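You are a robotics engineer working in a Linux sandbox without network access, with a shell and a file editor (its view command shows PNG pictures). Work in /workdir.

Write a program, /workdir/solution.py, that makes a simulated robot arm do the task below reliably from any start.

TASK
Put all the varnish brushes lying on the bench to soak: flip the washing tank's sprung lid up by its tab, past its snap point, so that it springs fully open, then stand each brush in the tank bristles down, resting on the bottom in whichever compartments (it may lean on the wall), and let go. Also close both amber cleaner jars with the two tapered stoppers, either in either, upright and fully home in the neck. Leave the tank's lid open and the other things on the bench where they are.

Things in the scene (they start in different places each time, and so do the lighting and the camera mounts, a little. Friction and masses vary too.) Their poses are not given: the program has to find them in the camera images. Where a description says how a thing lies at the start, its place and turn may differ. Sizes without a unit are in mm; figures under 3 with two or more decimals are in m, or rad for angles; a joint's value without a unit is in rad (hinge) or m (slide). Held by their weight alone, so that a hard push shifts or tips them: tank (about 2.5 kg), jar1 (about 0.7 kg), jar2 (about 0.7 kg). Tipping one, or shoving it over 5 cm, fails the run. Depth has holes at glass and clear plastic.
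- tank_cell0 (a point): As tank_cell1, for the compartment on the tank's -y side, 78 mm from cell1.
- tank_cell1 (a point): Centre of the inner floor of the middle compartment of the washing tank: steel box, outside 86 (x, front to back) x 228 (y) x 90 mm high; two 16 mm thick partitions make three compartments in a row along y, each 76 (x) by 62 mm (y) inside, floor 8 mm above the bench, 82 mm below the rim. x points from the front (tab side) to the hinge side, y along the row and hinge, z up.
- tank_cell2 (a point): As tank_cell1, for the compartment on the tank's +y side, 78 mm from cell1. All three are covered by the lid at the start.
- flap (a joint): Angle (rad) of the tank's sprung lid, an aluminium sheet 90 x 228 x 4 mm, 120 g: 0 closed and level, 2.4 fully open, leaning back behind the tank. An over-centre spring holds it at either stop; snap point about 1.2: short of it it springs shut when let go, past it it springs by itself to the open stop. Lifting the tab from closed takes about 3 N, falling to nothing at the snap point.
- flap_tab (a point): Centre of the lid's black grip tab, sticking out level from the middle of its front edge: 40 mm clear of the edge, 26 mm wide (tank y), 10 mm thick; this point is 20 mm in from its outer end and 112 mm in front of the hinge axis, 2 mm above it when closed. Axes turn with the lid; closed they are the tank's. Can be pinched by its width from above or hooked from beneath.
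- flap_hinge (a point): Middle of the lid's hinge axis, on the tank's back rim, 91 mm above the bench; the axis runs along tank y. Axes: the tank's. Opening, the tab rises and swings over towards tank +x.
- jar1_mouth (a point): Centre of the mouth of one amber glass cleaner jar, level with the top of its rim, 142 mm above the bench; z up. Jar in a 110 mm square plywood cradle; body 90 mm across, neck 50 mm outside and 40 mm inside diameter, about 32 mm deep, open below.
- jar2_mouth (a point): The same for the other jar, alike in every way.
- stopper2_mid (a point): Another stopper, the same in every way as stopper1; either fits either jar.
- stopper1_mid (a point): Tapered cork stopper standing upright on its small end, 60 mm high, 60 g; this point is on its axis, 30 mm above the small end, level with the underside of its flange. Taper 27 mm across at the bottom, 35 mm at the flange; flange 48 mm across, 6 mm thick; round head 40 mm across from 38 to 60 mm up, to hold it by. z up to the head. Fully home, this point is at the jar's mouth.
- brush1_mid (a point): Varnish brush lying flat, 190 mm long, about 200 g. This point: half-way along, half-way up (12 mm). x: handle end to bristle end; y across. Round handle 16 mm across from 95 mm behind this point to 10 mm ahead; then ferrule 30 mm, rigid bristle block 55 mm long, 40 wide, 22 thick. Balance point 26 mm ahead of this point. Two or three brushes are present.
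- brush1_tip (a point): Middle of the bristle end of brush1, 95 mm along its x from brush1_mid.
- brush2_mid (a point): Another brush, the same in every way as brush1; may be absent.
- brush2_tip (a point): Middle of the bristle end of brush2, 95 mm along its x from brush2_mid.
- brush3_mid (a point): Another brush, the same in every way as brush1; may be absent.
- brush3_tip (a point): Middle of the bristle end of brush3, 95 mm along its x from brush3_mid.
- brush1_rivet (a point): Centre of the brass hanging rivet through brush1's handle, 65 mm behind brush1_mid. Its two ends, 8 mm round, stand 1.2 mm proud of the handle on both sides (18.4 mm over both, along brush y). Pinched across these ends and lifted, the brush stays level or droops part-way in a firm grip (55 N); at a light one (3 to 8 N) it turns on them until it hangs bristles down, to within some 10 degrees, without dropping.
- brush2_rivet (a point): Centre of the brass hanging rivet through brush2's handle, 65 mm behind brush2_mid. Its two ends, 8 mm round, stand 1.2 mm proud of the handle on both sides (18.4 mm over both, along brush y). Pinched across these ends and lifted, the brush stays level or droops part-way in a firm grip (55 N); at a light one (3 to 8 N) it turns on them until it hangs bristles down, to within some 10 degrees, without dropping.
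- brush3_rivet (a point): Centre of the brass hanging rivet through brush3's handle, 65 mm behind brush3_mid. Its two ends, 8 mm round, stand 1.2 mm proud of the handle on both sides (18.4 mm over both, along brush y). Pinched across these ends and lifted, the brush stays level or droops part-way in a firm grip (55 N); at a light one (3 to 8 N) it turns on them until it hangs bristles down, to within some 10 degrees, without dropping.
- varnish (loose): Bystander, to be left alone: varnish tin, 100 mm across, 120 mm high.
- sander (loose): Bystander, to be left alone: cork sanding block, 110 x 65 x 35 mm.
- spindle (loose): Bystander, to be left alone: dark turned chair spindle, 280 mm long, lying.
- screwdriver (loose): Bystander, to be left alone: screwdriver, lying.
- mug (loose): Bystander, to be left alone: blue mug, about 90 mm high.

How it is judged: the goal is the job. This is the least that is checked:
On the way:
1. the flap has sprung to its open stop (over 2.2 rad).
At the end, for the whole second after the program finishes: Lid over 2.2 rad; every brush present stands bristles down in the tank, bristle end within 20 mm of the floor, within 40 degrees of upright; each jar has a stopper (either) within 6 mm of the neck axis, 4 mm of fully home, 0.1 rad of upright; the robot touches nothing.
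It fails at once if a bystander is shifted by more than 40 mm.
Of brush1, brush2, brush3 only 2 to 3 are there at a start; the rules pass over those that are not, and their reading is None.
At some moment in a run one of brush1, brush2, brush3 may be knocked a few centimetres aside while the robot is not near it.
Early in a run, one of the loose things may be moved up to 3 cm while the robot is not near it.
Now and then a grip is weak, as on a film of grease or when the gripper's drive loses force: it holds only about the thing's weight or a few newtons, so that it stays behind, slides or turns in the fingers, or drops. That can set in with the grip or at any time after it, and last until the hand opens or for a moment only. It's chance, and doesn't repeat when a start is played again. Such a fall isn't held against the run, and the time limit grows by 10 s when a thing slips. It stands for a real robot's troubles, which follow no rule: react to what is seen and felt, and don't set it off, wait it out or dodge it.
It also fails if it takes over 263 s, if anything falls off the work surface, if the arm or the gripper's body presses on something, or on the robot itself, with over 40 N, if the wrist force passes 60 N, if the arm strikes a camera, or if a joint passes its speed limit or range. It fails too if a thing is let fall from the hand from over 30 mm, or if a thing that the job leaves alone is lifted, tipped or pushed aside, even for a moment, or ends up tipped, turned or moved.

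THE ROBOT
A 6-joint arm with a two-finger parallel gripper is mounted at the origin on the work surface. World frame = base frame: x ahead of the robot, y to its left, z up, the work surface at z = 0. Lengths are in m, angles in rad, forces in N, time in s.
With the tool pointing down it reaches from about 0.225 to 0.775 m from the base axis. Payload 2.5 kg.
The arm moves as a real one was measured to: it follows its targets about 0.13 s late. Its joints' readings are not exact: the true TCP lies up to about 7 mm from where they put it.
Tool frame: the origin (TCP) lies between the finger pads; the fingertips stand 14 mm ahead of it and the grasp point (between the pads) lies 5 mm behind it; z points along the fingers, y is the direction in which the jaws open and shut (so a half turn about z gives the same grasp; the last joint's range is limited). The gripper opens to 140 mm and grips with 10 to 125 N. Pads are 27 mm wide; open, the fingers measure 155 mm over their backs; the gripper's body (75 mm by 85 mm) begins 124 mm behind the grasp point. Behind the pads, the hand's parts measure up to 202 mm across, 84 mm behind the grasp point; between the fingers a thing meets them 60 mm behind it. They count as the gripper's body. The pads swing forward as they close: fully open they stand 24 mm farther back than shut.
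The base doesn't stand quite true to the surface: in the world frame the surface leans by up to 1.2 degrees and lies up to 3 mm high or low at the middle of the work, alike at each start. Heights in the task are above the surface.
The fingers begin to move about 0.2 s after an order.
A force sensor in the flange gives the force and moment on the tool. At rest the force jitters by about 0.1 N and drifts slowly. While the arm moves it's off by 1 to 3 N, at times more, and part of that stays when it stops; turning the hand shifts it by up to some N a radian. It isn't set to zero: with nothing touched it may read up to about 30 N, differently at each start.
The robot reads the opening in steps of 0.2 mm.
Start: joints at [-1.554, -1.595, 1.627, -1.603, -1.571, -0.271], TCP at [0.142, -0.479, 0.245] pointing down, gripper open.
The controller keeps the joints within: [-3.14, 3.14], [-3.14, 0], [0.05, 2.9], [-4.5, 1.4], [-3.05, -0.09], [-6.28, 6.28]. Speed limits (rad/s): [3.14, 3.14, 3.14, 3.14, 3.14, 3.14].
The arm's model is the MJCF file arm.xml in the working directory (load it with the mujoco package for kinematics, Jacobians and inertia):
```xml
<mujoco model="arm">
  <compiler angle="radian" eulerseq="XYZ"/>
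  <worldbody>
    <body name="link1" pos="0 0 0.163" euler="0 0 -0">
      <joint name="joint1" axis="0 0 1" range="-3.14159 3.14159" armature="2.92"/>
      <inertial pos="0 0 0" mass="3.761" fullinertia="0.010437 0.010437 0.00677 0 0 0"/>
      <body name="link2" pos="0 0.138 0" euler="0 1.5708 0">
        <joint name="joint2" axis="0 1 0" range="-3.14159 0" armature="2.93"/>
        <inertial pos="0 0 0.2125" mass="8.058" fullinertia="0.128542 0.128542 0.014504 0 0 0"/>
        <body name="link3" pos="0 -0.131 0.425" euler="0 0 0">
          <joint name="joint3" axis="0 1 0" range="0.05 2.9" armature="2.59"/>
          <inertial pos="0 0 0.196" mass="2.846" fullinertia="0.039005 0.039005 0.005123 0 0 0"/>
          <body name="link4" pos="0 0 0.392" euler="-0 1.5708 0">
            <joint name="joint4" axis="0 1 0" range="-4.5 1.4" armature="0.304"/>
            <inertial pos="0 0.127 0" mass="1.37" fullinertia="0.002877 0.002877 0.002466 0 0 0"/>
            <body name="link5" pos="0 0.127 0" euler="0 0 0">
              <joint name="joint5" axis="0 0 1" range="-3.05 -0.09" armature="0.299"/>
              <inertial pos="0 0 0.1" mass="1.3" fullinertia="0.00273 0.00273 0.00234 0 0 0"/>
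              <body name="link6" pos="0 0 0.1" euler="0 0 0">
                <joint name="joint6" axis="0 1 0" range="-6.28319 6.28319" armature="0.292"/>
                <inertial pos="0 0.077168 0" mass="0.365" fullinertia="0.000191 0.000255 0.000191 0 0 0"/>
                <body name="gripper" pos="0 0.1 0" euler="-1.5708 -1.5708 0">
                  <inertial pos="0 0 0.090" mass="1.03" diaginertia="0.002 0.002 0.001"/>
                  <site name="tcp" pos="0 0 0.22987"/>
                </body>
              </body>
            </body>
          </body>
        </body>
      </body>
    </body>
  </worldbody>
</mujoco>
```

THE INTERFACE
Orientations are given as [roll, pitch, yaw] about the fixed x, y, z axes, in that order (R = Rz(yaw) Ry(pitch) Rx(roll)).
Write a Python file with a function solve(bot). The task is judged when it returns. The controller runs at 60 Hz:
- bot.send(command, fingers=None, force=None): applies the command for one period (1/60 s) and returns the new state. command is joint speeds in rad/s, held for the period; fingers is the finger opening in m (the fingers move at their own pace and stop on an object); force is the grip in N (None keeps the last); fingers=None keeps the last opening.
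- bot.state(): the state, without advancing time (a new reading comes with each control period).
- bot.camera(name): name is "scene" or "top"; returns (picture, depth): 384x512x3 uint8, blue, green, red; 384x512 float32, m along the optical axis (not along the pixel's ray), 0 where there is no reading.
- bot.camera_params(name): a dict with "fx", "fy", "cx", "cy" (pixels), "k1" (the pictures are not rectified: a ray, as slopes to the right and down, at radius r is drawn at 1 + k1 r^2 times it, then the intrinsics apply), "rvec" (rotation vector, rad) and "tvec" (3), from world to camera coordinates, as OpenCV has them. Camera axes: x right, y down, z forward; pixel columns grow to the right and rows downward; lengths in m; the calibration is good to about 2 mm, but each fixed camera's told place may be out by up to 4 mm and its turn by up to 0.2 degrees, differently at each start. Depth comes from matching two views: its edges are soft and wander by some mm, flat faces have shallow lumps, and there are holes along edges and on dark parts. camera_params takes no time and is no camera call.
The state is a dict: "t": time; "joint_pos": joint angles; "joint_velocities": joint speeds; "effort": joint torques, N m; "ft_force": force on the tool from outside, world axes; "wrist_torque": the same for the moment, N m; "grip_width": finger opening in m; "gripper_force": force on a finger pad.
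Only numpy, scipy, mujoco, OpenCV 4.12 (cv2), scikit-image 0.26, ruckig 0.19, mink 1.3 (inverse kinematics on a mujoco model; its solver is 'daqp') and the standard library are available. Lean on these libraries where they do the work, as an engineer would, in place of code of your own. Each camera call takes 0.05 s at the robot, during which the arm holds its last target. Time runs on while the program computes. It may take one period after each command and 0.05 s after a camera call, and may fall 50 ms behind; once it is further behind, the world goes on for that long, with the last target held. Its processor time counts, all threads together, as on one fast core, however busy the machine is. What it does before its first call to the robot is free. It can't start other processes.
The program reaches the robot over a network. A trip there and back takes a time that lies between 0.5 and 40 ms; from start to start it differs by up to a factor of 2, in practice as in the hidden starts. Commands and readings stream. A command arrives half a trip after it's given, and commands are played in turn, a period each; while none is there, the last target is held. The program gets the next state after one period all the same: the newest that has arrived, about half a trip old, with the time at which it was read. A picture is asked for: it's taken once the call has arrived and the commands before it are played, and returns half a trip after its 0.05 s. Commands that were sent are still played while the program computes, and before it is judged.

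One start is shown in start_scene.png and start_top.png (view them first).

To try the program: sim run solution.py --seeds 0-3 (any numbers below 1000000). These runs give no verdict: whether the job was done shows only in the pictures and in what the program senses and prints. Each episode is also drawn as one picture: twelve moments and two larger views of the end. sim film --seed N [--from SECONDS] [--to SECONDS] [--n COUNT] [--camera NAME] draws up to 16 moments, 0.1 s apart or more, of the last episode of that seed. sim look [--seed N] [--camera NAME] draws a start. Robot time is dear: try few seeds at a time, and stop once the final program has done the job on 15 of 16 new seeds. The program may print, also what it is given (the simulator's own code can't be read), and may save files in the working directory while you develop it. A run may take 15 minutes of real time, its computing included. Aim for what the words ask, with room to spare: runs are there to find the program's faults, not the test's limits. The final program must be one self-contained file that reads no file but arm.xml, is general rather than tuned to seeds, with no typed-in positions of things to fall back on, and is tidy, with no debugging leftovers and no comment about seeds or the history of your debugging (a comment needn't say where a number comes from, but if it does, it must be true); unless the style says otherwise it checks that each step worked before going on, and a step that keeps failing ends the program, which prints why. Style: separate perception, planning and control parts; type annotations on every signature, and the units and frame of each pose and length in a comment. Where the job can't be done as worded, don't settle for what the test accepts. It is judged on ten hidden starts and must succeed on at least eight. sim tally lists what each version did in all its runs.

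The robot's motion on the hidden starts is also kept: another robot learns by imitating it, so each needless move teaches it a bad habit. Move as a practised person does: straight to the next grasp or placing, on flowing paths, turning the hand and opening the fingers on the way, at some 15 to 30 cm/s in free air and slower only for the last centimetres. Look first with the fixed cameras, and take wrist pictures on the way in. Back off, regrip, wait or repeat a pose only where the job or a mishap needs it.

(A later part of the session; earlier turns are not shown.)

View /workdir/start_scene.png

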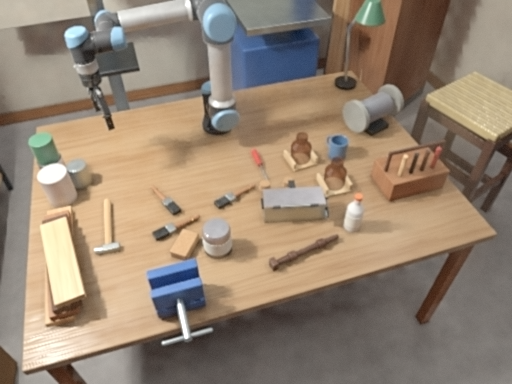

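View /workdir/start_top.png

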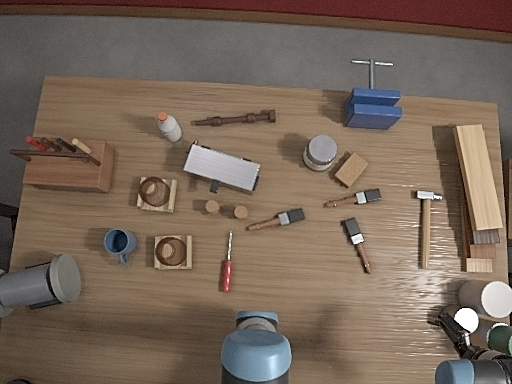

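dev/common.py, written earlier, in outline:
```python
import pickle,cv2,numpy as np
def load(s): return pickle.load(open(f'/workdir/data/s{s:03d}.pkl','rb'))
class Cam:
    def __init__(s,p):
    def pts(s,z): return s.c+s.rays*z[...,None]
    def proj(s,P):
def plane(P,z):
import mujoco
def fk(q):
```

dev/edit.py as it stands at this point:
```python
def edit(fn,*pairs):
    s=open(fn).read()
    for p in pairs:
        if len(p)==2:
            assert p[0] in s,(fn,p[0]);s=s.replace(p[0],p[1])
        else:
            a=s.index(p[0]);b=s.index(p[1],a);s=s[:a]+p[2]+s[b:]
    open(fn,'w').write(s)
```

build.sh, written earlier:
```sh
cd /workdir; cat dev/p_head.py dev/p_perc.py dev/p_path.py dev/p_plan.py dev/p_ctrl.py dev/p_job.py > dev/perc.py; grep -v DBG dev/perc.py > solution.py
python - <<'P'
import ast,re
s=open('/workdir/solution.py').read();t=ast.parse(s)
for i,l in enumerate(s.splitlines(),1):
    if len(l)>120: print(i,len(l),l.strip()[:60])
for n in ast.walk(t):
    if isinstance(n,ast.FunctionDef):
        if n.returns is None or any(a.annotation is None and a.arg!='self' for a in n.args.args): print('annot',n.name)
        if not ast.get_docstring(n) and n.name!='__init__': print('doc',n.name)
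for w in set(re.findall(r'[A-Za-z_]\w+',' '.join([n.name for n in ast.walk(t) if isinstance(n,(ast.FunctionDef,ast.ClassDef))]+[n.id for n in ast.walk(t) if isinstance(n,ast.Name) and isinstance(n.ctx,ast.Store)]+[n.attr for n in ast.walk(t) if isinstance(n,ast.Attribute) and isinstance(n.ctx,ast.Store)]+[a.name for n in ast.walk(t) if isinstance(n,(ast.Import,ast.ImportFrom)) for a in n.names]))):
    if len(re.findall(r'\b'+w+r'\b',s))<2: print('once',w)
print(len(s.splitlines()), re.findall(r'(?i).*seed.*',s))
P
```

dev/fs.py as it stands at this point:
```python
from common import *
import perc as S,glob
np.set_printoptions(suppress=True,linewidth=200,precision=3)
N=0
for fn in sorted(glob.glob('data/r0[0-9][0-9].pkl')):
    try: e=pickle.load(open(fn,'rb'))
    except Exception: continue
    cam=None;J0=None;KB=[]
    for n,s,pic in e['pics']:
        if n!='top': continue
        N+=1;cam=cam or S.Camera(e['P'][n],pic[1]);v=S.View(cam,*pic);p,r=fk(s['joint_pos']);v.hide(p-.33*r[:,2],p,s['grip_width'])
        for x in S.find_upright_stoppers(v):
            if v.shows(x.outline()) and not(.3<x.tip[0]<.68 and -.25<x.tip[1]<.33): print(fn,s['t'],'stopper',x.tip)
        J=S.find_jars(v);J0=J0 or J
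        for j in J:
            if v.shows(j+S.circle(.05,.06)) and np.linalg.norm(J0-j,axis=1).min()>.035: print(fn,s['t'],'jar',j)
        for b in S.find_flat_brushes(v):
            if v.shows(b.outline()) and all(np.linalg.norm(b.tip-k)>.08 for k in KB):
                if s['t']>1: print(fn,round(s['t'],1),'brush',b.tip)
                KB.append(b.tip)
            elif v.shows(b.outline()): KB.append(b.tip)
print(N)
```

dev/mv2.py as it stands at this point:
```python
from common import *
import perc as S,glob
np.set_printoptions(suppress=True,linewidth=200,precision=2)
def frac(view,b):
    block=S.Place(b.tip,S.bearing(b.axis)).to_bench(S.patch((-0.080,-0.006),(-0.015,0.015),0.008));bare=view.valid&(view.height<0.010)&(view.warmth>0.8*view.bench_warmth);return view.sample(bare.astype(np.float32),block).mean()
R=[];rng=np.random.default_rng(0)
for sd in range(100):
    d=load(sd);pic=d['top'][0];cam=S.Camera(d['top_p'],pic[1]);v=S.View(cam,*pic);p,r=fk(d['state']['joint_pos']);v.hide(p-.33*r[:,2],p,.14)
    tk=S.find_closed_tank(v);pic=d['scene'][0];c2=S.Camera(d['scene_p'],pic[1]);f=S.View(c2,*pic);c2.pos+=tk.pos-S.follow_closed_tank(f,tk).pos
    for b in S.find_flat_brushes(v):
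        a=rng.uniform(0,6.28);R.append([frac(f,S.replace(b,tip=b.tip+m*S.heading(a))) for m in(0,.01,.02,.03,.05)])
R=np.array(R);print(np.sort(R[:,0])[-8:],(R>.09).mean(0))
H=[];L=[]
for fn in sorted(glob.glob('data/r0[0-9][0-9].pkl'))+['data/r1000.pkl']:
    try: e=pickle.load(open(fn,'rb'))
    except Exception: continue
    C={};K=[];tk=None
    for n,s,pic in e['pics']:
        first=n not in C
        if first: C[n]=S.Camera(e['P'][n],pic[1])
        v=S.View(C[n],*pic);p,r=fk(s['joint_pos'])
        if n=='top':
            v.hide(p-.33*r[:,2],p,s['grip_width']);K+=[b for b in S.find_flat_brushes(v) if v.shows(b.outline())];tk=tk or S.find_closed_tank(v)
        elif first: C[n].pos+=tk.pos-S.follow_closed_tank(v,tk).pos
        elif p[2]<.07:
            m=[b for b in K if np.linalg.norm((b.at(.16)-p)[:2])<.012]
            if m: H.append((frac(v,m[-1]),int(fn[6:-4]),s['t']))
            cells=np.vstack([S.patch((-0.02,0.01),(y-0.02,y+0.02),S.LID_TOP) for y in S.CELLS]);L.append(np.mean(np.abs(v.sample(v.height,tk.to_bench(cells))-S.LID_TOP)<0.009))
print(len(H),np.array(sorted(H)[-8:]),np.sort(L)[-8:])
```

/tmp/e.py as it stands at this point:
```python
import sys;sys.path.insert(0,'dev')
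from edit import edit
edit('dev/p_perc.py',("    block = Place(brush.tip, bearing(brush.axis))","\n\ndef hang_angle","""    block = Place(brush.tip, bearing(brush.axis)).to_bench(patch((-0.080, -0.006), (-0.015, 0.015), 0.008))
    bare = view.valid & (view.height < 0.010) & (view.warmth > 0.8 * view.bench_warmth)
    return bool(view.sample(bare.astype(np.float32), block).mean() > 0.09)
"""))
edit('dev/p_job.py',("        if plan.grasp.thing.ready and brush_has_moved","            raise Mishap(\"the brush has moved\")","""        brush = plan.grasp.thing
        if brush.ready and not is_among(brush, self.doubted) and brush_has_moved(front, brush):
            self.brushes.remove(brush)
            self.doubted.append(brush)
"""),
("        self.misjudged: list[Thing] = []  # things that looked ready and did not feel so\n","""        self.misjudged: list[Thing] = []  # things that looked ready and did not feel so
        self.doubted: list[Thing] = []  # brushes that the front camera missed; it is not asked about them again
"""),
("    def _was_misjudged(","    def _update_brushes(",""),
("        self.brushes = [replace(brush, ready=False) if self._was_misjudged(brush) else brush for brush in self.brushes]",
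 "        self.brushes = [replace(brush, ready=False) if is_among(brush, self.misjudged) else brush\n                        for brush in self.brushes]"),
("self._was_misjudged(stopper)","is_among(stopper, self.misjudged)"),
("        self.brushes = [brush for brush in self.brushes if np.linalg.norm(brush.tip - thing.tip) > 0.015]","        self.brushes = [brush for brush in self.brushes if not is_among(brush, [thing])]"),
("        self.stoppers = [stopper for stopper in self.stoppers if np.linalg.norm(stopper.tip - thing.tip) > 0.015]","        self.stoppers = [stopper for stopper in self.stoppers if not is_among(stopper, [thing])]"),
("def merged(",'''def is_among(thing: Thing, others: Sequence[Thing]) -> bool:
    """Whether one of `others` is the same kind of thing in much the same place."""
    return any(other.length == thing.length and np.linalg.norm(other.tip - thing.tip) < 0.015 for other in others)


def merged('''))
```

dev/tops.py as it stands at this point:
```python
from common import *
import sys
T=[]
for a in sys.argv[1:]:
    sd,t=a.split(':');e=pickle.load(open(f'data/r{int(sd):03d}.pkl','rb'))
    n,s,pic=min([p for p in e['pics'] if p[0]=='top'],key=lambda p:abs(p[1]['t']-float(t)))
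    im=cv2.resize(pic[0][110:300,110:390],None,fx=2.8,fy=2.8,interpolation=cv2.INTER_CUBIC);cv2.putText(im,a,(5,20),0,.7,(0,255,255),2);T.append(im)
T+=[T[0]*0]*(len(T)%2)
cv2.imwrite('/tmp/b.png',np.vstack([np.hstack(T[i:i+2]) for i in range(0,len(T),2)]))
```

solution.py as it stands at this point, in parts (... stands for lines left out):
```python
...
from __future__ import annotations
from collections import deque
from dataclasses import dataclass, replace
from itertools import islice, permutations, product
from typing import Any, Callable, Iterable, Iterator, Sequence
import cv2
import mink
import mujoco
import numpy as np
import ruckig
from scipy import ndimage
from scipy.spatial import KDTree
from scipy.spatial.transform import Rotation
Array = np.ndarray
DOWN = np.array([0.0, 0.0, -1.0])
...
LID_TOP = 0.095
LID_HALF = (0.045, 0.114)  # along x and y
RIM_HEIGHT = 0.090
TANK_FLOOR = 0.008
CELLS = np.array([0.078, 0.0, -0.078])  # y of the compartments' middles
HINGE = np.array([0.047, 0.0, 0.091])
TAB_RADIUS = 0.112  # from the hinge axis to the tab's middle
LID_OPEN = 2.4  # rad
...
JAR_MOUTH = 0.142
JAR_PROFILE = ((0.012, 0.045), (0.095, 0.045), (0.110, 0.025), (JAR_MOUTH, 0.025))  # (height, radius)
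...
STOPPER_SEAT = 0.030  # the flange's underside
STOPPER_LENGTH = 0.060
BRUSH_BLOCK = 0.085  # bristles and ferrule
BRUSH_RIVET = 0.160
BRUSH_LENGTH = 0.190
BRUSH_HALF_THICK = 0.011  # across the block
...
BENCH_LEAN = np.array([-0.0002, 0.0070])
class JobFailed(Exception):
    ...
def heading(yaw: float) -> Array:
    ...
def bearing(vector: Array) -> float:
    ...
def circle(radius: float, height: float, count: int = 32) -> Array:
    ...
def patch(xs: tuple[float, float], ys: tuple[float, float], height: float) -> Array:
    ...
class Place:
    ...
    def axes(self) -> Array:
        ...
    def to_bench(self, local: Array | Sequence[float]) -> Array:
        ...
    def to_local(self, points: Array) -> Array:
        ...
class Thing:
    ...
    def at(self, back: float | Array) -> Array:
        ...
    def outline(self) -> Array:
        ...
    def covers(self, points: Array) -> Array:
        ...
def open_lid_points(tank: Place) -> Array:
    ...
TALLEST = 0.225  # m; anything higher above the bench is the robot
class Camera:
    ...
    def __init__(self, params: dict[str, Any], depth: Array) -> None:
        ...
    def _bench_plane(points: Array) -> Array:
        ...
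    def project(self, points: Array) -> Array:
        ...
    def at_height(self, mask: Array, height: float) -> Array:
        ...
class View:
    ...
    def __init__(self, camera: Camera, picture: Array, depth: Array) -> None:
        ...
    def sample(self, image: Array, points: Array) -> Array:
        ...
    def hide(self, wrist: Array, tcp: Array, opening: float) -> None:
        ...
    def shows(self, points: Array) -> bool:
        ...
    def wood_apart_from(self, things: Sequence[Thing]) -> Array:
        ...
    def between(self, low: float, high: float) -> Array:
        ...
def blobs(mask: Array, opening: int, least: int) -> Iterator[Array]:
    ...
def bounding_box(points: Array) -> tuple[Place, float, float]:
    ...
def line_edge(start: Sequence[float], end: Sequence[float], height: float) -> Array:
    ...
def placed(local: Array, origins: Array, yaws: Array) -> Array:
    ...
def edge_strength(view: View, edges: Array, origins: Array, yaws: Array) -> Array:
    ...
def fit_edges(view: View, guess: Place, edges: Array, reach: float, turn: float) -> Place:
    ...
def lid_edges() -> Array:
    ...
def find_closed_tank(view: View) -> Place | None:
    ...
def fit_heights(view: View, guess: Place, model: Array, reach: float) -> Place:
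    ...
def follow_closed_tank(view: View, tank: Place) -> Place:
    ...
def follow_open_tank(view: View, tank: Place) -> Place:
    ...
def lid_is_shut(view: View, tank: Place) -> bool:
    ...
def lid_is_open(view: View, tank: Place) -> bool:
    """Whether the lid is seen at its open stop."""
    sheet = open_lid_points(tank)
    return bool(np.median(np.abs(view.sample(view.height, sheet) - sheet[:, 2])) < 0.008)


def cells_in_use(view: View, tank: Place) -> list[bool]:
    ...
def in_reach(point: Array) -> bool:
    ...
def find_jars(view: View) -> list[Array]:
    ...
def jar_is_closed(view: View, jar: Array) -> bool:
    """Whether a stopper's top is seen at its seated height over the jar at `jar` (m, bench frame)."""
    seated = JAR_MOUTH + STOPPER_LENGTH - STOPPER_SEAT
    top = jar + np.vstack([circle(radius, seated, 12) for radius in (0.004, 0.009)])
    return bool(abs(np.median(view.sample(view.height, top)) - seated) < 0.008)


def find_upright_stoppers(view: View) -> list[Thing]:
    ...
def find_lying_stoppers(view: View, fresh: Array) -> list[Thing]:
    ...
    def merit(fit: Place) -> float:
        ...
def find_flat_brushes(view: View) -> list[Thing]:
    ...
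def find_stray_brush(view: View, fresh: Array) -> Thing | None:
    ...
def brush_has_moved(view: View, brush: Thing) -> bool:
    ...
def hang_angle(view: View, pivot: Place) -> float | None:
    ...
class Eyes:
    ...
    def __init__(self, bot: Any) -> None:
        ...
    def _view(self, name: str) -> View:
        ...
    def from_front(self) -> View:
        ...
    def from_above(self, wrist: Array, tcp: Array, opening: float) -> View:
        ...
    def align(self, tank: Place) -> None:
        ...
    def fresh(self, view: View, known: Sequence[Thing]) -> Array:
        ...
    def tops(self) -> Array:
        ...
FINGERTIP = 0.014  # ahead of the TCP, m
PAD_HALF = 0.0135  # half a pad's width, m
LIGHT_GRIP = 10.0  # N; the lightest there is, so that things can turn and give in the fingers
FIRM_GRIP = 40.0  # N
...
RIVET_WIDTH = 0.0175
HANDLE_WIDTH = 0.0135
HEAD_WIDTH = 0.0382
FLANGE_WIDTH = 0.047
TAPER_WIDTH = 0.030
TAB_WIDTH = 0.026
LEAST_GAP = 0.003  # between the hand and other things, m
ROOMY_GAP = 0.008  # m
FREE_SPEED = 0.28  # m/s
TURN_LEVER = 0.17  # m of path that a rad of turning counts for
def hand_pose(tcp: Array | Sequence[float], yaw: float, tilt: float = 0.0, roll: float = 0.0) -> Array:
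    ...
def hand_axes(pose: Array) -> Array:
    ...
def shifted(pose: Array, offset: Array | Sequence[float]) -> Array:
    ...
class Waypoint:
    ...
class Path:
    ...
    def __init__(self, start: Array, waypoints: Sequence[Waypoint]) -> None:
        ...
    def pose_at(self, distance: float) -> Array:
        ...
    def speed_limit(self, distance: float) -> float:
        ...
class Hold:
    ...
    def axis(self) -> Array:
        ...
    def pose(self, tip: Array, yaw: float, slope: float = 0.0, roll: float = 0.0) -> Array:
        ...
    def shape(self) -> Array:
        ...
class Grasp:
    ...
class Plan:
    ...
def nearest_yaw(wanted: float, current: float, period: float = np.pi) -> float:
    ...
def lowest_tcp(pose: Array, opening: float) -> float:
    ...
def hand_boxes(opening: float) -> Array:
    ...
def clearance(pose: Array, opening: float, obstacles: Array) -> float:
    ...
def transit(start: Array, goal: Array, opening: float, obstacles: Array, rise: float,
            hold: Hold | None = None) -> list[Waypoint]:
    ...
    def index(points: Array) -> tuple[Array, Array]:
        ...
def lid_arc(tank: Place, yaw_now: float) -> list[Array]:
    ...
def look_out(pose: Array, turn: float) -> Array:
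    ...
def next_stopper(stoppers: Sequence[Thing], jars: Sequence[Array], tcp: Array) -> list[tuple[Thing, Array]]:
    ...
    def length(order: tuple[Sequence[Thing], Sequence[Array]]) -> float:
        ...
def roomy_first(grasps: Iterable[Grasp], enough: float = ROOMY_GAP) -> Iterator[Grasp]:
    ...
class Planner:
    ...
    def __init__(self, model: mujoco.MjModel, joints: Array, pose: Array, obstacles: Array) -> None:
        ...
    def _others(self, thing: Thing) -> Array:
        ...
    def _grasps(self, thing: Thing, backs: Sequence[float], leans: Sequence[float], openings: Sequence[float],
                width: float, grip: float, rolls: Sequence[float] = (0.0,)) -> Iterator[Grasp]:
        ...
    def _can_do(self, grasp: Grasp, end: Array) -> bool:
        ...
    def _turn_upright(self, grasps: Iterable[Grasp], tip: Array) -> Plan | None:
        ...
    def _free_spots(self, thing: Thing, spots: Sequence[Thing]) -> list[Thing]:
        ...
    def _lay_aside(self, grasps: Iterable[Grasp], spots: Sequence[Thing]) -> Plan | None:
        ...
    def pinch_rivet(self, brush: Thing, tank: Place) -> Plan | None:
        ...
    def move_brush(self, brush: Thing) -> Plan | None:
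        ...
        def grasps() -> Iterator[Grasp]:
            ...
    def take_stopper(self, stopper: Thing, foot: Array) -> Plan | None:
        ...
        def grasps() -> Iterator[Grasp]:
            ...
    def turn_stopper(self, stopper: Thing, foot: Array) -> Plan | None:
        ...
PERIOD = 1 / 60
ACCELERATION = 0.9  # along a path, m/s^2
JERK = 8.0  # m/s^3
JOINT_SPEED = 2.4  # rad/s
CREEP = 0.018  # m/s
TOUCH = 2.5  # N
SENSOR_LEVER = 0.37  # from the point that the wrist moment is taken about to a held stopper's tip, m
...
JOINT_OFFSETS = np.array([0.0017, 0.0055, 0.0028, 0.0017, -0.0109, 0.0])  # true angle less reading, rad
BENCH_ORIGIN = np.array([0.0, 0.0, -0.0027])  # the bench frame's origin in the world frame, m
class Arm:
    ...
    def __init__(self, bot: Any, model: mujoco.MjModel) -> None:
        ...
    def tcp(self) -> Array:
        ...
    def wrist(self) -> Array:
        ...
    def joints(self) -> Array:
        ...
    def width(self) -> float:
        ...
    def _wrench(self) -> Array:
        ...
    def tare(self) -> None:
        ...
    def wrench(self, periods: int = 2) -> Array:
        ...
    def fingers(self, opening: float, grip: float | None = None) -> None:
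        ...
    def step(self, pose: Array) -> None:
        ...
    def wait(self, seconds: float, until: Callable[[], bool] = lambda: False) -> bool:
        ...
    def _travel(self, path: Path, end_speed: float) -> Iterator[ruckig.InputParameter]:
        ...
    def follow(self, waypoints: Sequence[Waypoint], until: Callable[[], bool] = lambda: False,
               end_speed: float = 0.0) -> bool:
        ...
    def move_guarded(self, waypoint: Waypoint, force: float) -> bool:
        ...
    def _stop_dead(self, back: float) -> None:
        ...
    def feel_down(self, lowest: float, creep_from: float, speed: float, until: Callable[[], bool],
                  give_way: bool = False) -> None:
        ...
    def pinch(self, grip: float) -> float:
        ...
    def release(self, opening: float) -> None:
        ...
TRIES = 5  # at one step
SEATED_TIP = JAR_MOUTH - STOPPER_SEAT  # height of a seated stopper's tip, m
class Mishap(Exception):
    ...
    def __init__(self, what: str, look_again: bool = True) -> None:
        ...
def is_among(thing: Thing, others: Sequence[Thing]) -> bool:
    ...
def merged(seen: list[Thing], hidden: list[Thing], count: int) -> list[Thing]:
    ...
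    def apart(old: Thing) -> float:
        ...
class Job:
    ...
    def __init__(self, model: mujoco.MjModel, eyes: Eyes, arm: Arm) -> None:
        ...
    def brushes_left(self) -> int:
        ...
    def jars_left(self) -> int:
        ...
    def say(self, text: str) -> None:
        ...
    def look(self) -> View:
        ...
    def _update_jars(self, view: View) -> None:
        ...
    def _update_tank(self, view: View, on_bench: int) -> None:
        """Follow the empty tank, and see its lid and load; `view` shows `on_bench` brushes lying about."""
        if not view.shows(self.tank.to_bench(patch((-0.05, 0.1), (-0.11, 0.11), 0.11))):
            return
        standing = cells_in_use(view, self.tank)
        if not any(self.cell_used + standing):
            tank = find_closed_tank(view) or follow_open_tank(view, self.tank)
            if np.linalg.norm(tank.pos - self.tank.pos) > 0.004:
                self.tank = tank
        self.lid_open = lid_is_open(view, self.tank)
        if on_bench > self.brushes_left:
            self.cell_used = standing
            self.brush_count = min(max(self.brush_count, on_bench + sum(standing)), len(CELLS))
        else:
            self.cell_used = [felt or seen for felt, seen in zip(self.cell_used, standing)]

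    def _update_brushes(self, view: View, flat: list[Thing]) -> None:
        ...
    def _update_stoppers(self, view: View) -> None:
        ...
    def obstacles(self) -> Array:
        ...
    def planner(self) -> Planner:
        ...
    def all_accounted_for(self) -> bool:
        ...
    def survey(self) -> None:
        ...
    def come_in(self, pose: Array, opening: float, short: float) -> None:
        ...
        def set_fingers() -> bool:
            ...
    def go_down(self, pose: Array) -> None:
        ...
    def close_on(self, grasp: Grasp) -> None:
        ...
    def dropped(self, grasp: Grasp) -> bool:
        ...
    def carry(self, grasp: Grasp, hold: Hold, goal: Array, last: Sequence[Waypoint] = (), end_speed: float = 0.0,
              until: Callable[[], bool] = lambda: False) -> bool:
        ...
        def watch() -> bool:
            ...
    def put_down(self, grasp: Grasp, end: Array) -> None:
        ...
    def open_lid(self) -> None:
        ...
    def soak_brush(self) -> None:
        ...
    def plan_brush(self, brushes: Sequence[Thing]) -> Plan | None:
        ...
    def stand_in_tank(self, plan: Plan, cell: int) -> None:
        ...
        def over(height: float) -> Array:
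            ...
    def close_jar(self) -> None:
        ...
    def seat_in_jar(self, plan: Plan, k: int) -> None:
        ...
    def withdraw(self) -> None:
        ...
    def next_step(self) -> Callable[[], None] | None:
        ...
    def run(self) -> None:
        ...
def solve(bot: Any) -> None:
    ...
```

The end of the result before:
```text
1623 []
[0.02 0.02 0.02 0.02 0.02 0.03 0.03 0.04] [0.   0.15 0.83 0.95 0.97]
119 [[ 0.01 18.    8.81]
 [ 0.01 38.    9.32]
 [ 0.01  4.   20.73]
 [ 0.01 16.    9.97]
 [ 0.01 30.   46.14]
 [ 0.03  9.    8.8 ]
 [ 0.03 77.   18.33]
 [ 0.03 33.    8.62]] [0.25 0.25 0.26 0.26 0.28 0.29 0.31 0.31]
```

```bash
cd /workdir && cat > dev/mg.py <<'E'
from common import *
import perc as S,glob
np.set_printoptions(suppress=True,linewidth=200,precision=1)
Lo=[];Jc=[];Ts=[]
for fn in sorted(glob.glob('data/r0[0-9][0-9].pkl'))+['data/r1000.pkl']:
    try: e=pickle.load(open(fn,'rb'))
    except Exception: continue
    cam=None;tk=None;sd=int(fn[6:-4])
    for n,s,pic in e['pics']:
        if n!='top': continue
        cam=cam or S.Camera(e['P'][n],pic[1]);v=S.View(cam,*pic);p,r=fk(s['joint_pos']);v.hide(p-.33*r[:,2],p,s['grip_width'])
        if tk is None: tk=S.find_closed_tank(v);J=S.find_jars(v);continue
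        for j in S.find_jars(v):
            k=np.argmin(np.linalg.norm(J-j,axis=1))
            if v.shows(j+S.circle(.05,.06)) and not S.jar_is_closed(v,j): J[k]=j
        if s['t']>7 and v.shows(tk.to_bench(S.patch((-0.05,0.1),(-0.11,0.11),0.11))):
            if not any(S.cells_in_use(v,tk)):
                t2=S.follow_open_tank(v,tk);d=np.linalg.norm(t2.pos-tk.pos);Ts.append((d*1e3,sd))
                if d>.004: tk=t2
            sh=S.open_lid_points(tk);Lo.append((np.median(np.abs(v.sample(v.height,sh)-sh[:,2]))*1e3,sd,s['t']))
        for j in J:
            if v.shows(j+S.circle(.02,.172)):
                h=np.median(v.sample(v.height,j+np.vstack([S.circle(r_,.172,12) for r_ in(.004,.009)])))
                if h>.1: Jc.append(((h-.172)*1e3,sd,s['t']))
print(len(Lo),np.array(sorted(Lo)[-8:]));print(len(Jc),np.array(sorted(Jc)[:6]),np.array(sorted(Jc)[-6:]));print(np.array(sorted(Ts)[-14:]).T)
E
python dev/mg.py
```

```text
300 [[ 3.9 28.  29.5]
 [ 3.9  6.  31.5]
 [ 4.   6.   9.4]
 [ 4.   6.  22. ]
 [ 4.  28.  35. ]
 [ 4.1 28.  35.1]
 [ 4.2 27.  39.7]
 [ 4.5 28.  37.8]]
123 [[-4.6 43.  35.1]
 [-3.3 31.  64.4]
 [-3.3 43.  35.2]
 [-3.3 39.  65.6]
 [-3.2 39.  42.4]
 [-3.  35.  43.3]] [[ 1.8 36.  47.6]
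 [ 1.8 36.  64.5]
 [ 1.9 41.  55.8]
 [ 2.1 41.  65. ]
 [ 2.4 41.  50.9]
 [ 2.5 20.  38.6]]
[[ 3.7  3.8  3.9  3.9  4.   4.   4.   4.   4.2  4.4  4.5 10.5 15.9 28.6]
 [23.  23.  23.  19.  23.  23.  23.  32.  10.  24.  14.  38.   4.  16. ]]
```

```bash
cd /workdir && cat > /tmp/e.py <<'E'
import sys;sys.path.insert(0,'dev')
from edit import edit
edit('dev/p_perc.py',("sheet[:, 2])) < 0.008)","sheet[:, 2])) < 0.012)"),("bool(abs(np.median(view.sample(view.height, top)) - seated) < 0.008)","bool(-0.012 < np.median(view.sample(view.height, top)) - seated < 0.008)"))
edit('dev/p_job.py',("self.tank.pos) > 0.004:","self.tank.pos) > 0.006:"))
E
python /tmp/e.py; bash dev/build.sh | grep -v once
cat > dev/fin.py <<'E'
import cv2,sys,glob,subprocess,re,numpy as np,os
T=[]
for sd in sys.argv[1:]:
    f=cv2.imread(max(glob.glob(f'pics/film_*_{sd}.png'),key=os.path.getmtime))
    o=subprocess.run(['sim','look','--seed',sd,'--camera','top'],capture_output=True,text=True).stdout;s=cv2.resize(cv2.imread(re.search(r'/\S+png',o).group()),(600,450),interpolation=cv2.INTER_AREA)
    a=s[110:370,70:520];b=f[675+110:675+370,70:520];c=cv2.resize(f[675+130:675+304,600+230:600+470],(540,390),interpolation=cv2.INTER_CUBIC)
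    r=np.hstack([cv2.resize(x,None,fx=1.5,fy=1.5,interpolation=cv2.INTER_CUBIC) for x in(a,b)]+[c]);cv2.putText(r,sd,(5,22),0,.8,(0,255,255),2);T.append(r)
cv2.imwrite('/tmp/b.png',np.vstack(T))
E
sim run solution.py --seeds 1000,2000-2002 | grep -v drawn | sed 's/(forces smoothed.*limit)//'; python dev/fin.py 1000 2000 2001 2002
```

View /tmp/b.png

```text
1623 []
seed 1000: ran (50.56 s, 0.13 s of it while the program computed)
  peaks : {'wrist_N': 8.38, 'joint_speed': 0.4}
  printed:
     49.2 s: done: lid open, 3 brushes in the tank, both jars closed
seed 2000: ran (39.98 s, 0.12 s of it while the program computed)
  peaks : {'wrist_N': 17.1, 'joint_speed': 0.43}
  printed:
     38.6 s: done: lid open, 2 brushes in the tank, both jars closed
seed 2001: ran (49.1 s, 0.11 s of it while the program computed)
  peaks : {'wrist_N': 8.84, 'joint_speed': 0.46}
  printed:
     47.8 s: done: lid open, 3 brushes in the tank, both jars closed
seed 2002: ran (41.21 s, 0.1 s of it while the program computed)
  peaks : {'wrist_N': 9.74, 'joint_speed': 0.4}
  printed:
     39.9 s: done: lid open, 2 brushes in the tank, both jars closed
4 run
```

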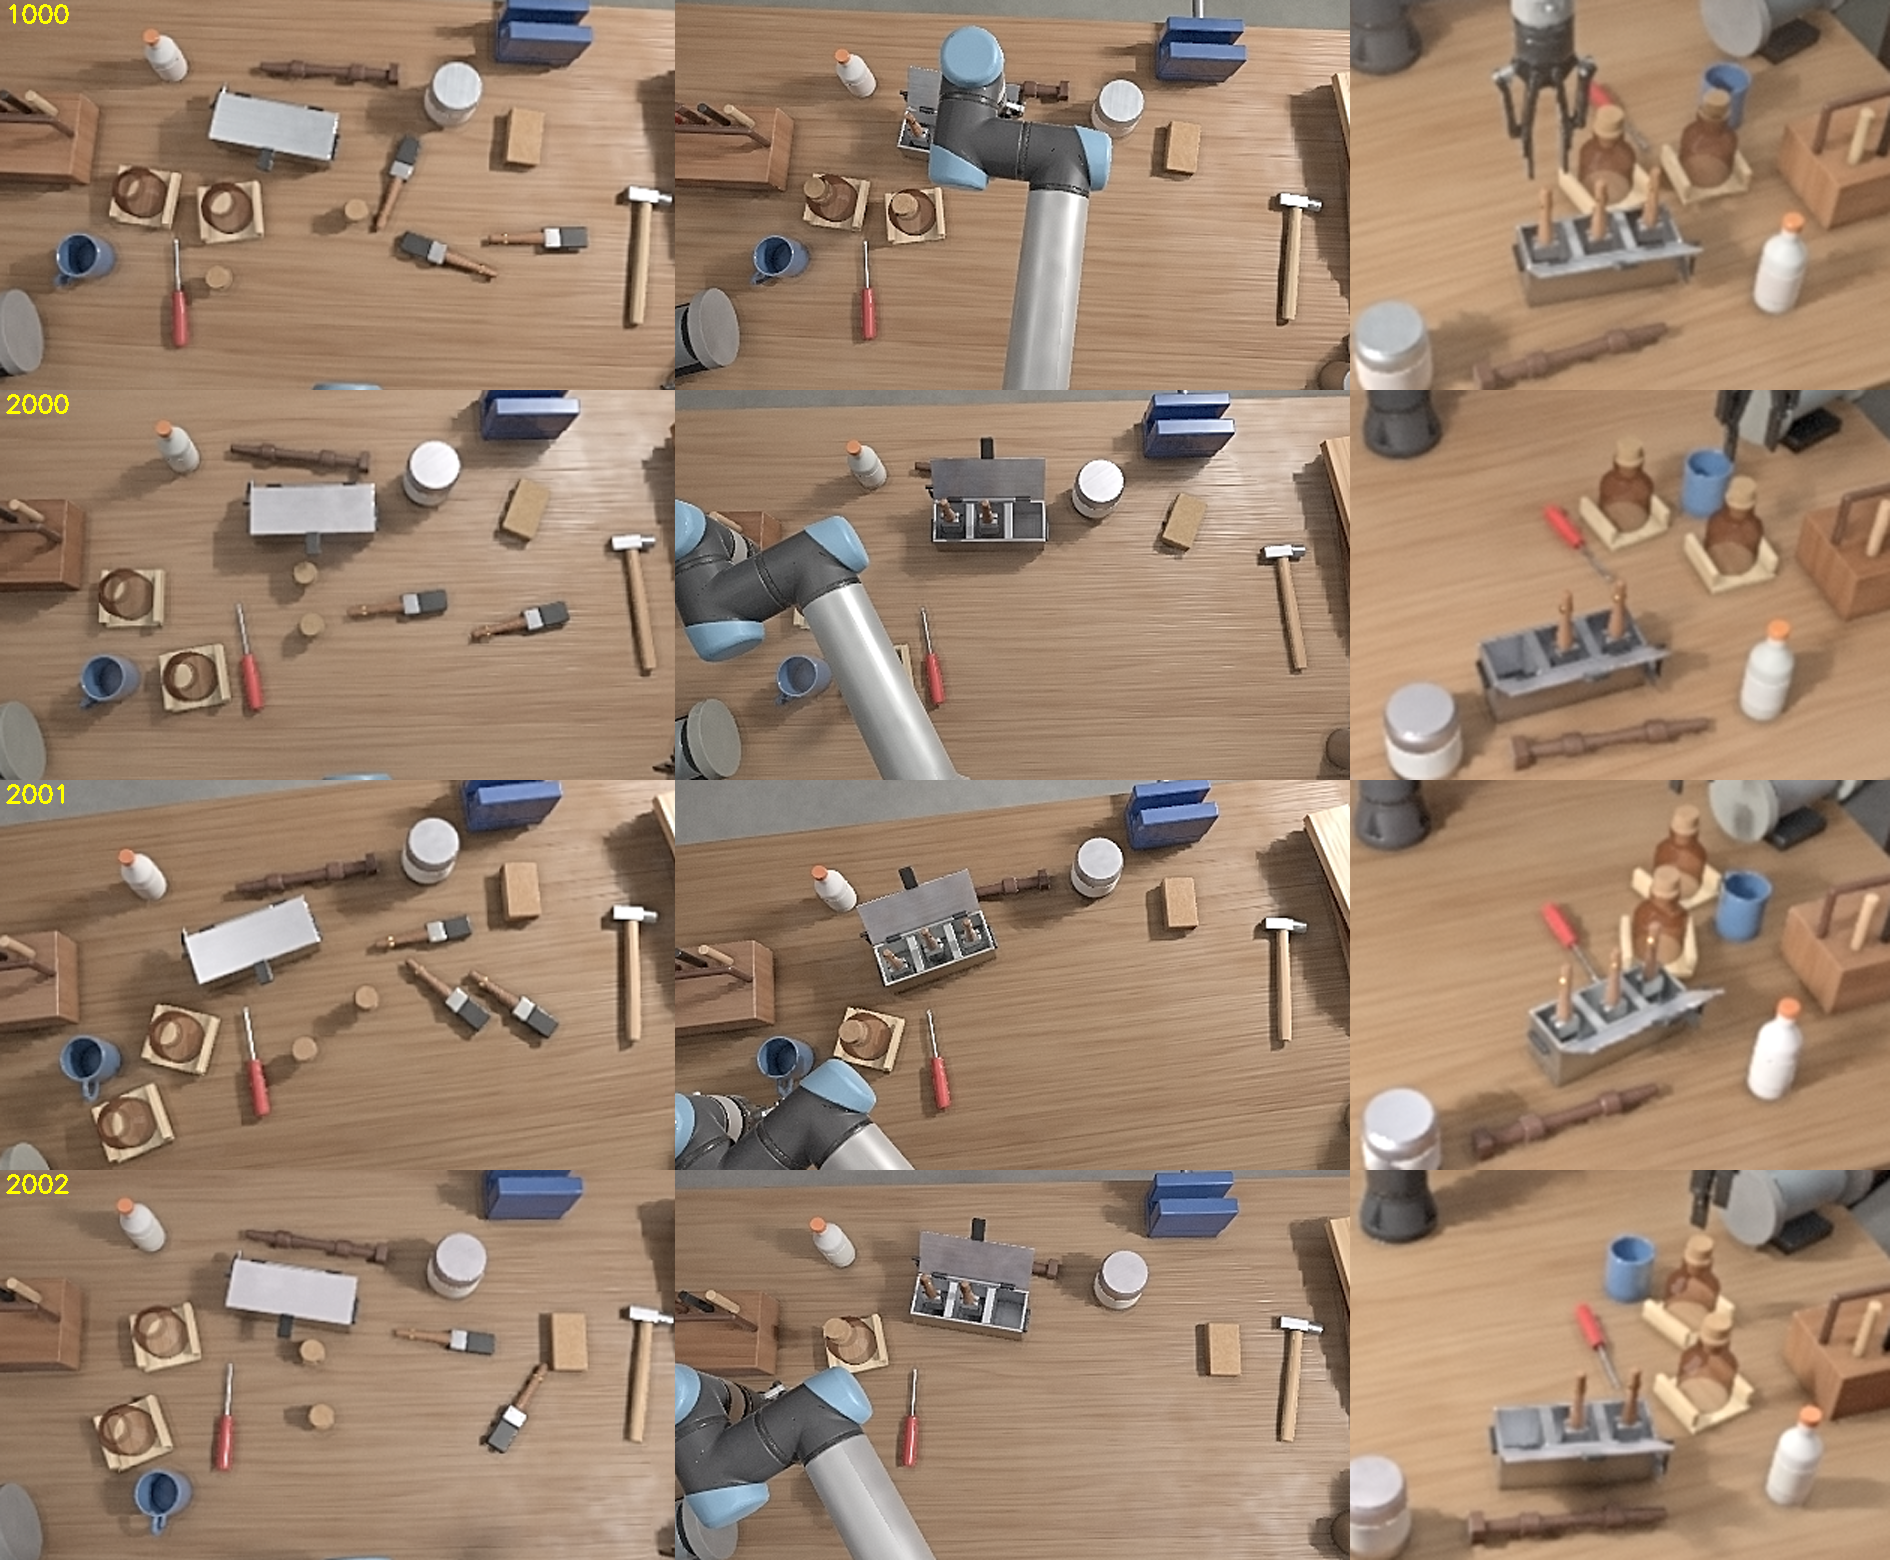

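```bash
cd /workdir && sim run solution.py --seeds 2003-2006 | grep -v drawn | sed 's/(forces smoothed.*limit)//'; python dev/fin.py 2003 2004 2005 2006
```

View /tmp/b.png

```text
seed 2003: ran (42.96 s, 0.12 s of it while the program computed)
  peaks : {'wrist_N': 9.72, 'joint_speed': 0.35}
  printed:
     41.6 s: done: lid open, 2 brushes in the tank, both jars closed
seed 2004: ran (58.48 s, 0.17 s of it while the program computed)
  peaks : {'wrist_N': 9.37, 'joint_speed': 0.5}
  printed:
     57.1 s: done: lid open, 3 brushes in the tank, both jars closed
seed 2005: ran (52.62 s, 0.12 s of it while the program computed)
  peaks : {'wrist_N': 15.98, 'joint_speed': 0.36}
  printed:
     26.8 s: the brush has moved
     51.3 s: done: lid open, 3 brushes in the tank, both jars closed
seed 2006: ran (39.54 s, 0.12 s of it while the program computed)
  peaks : {'wrist_N': 11.81, 'joint_speed': 0.32}
  printed:
     38.2 s: done: lid open, 2 brushes in the tank, both jars closed
4 run
```

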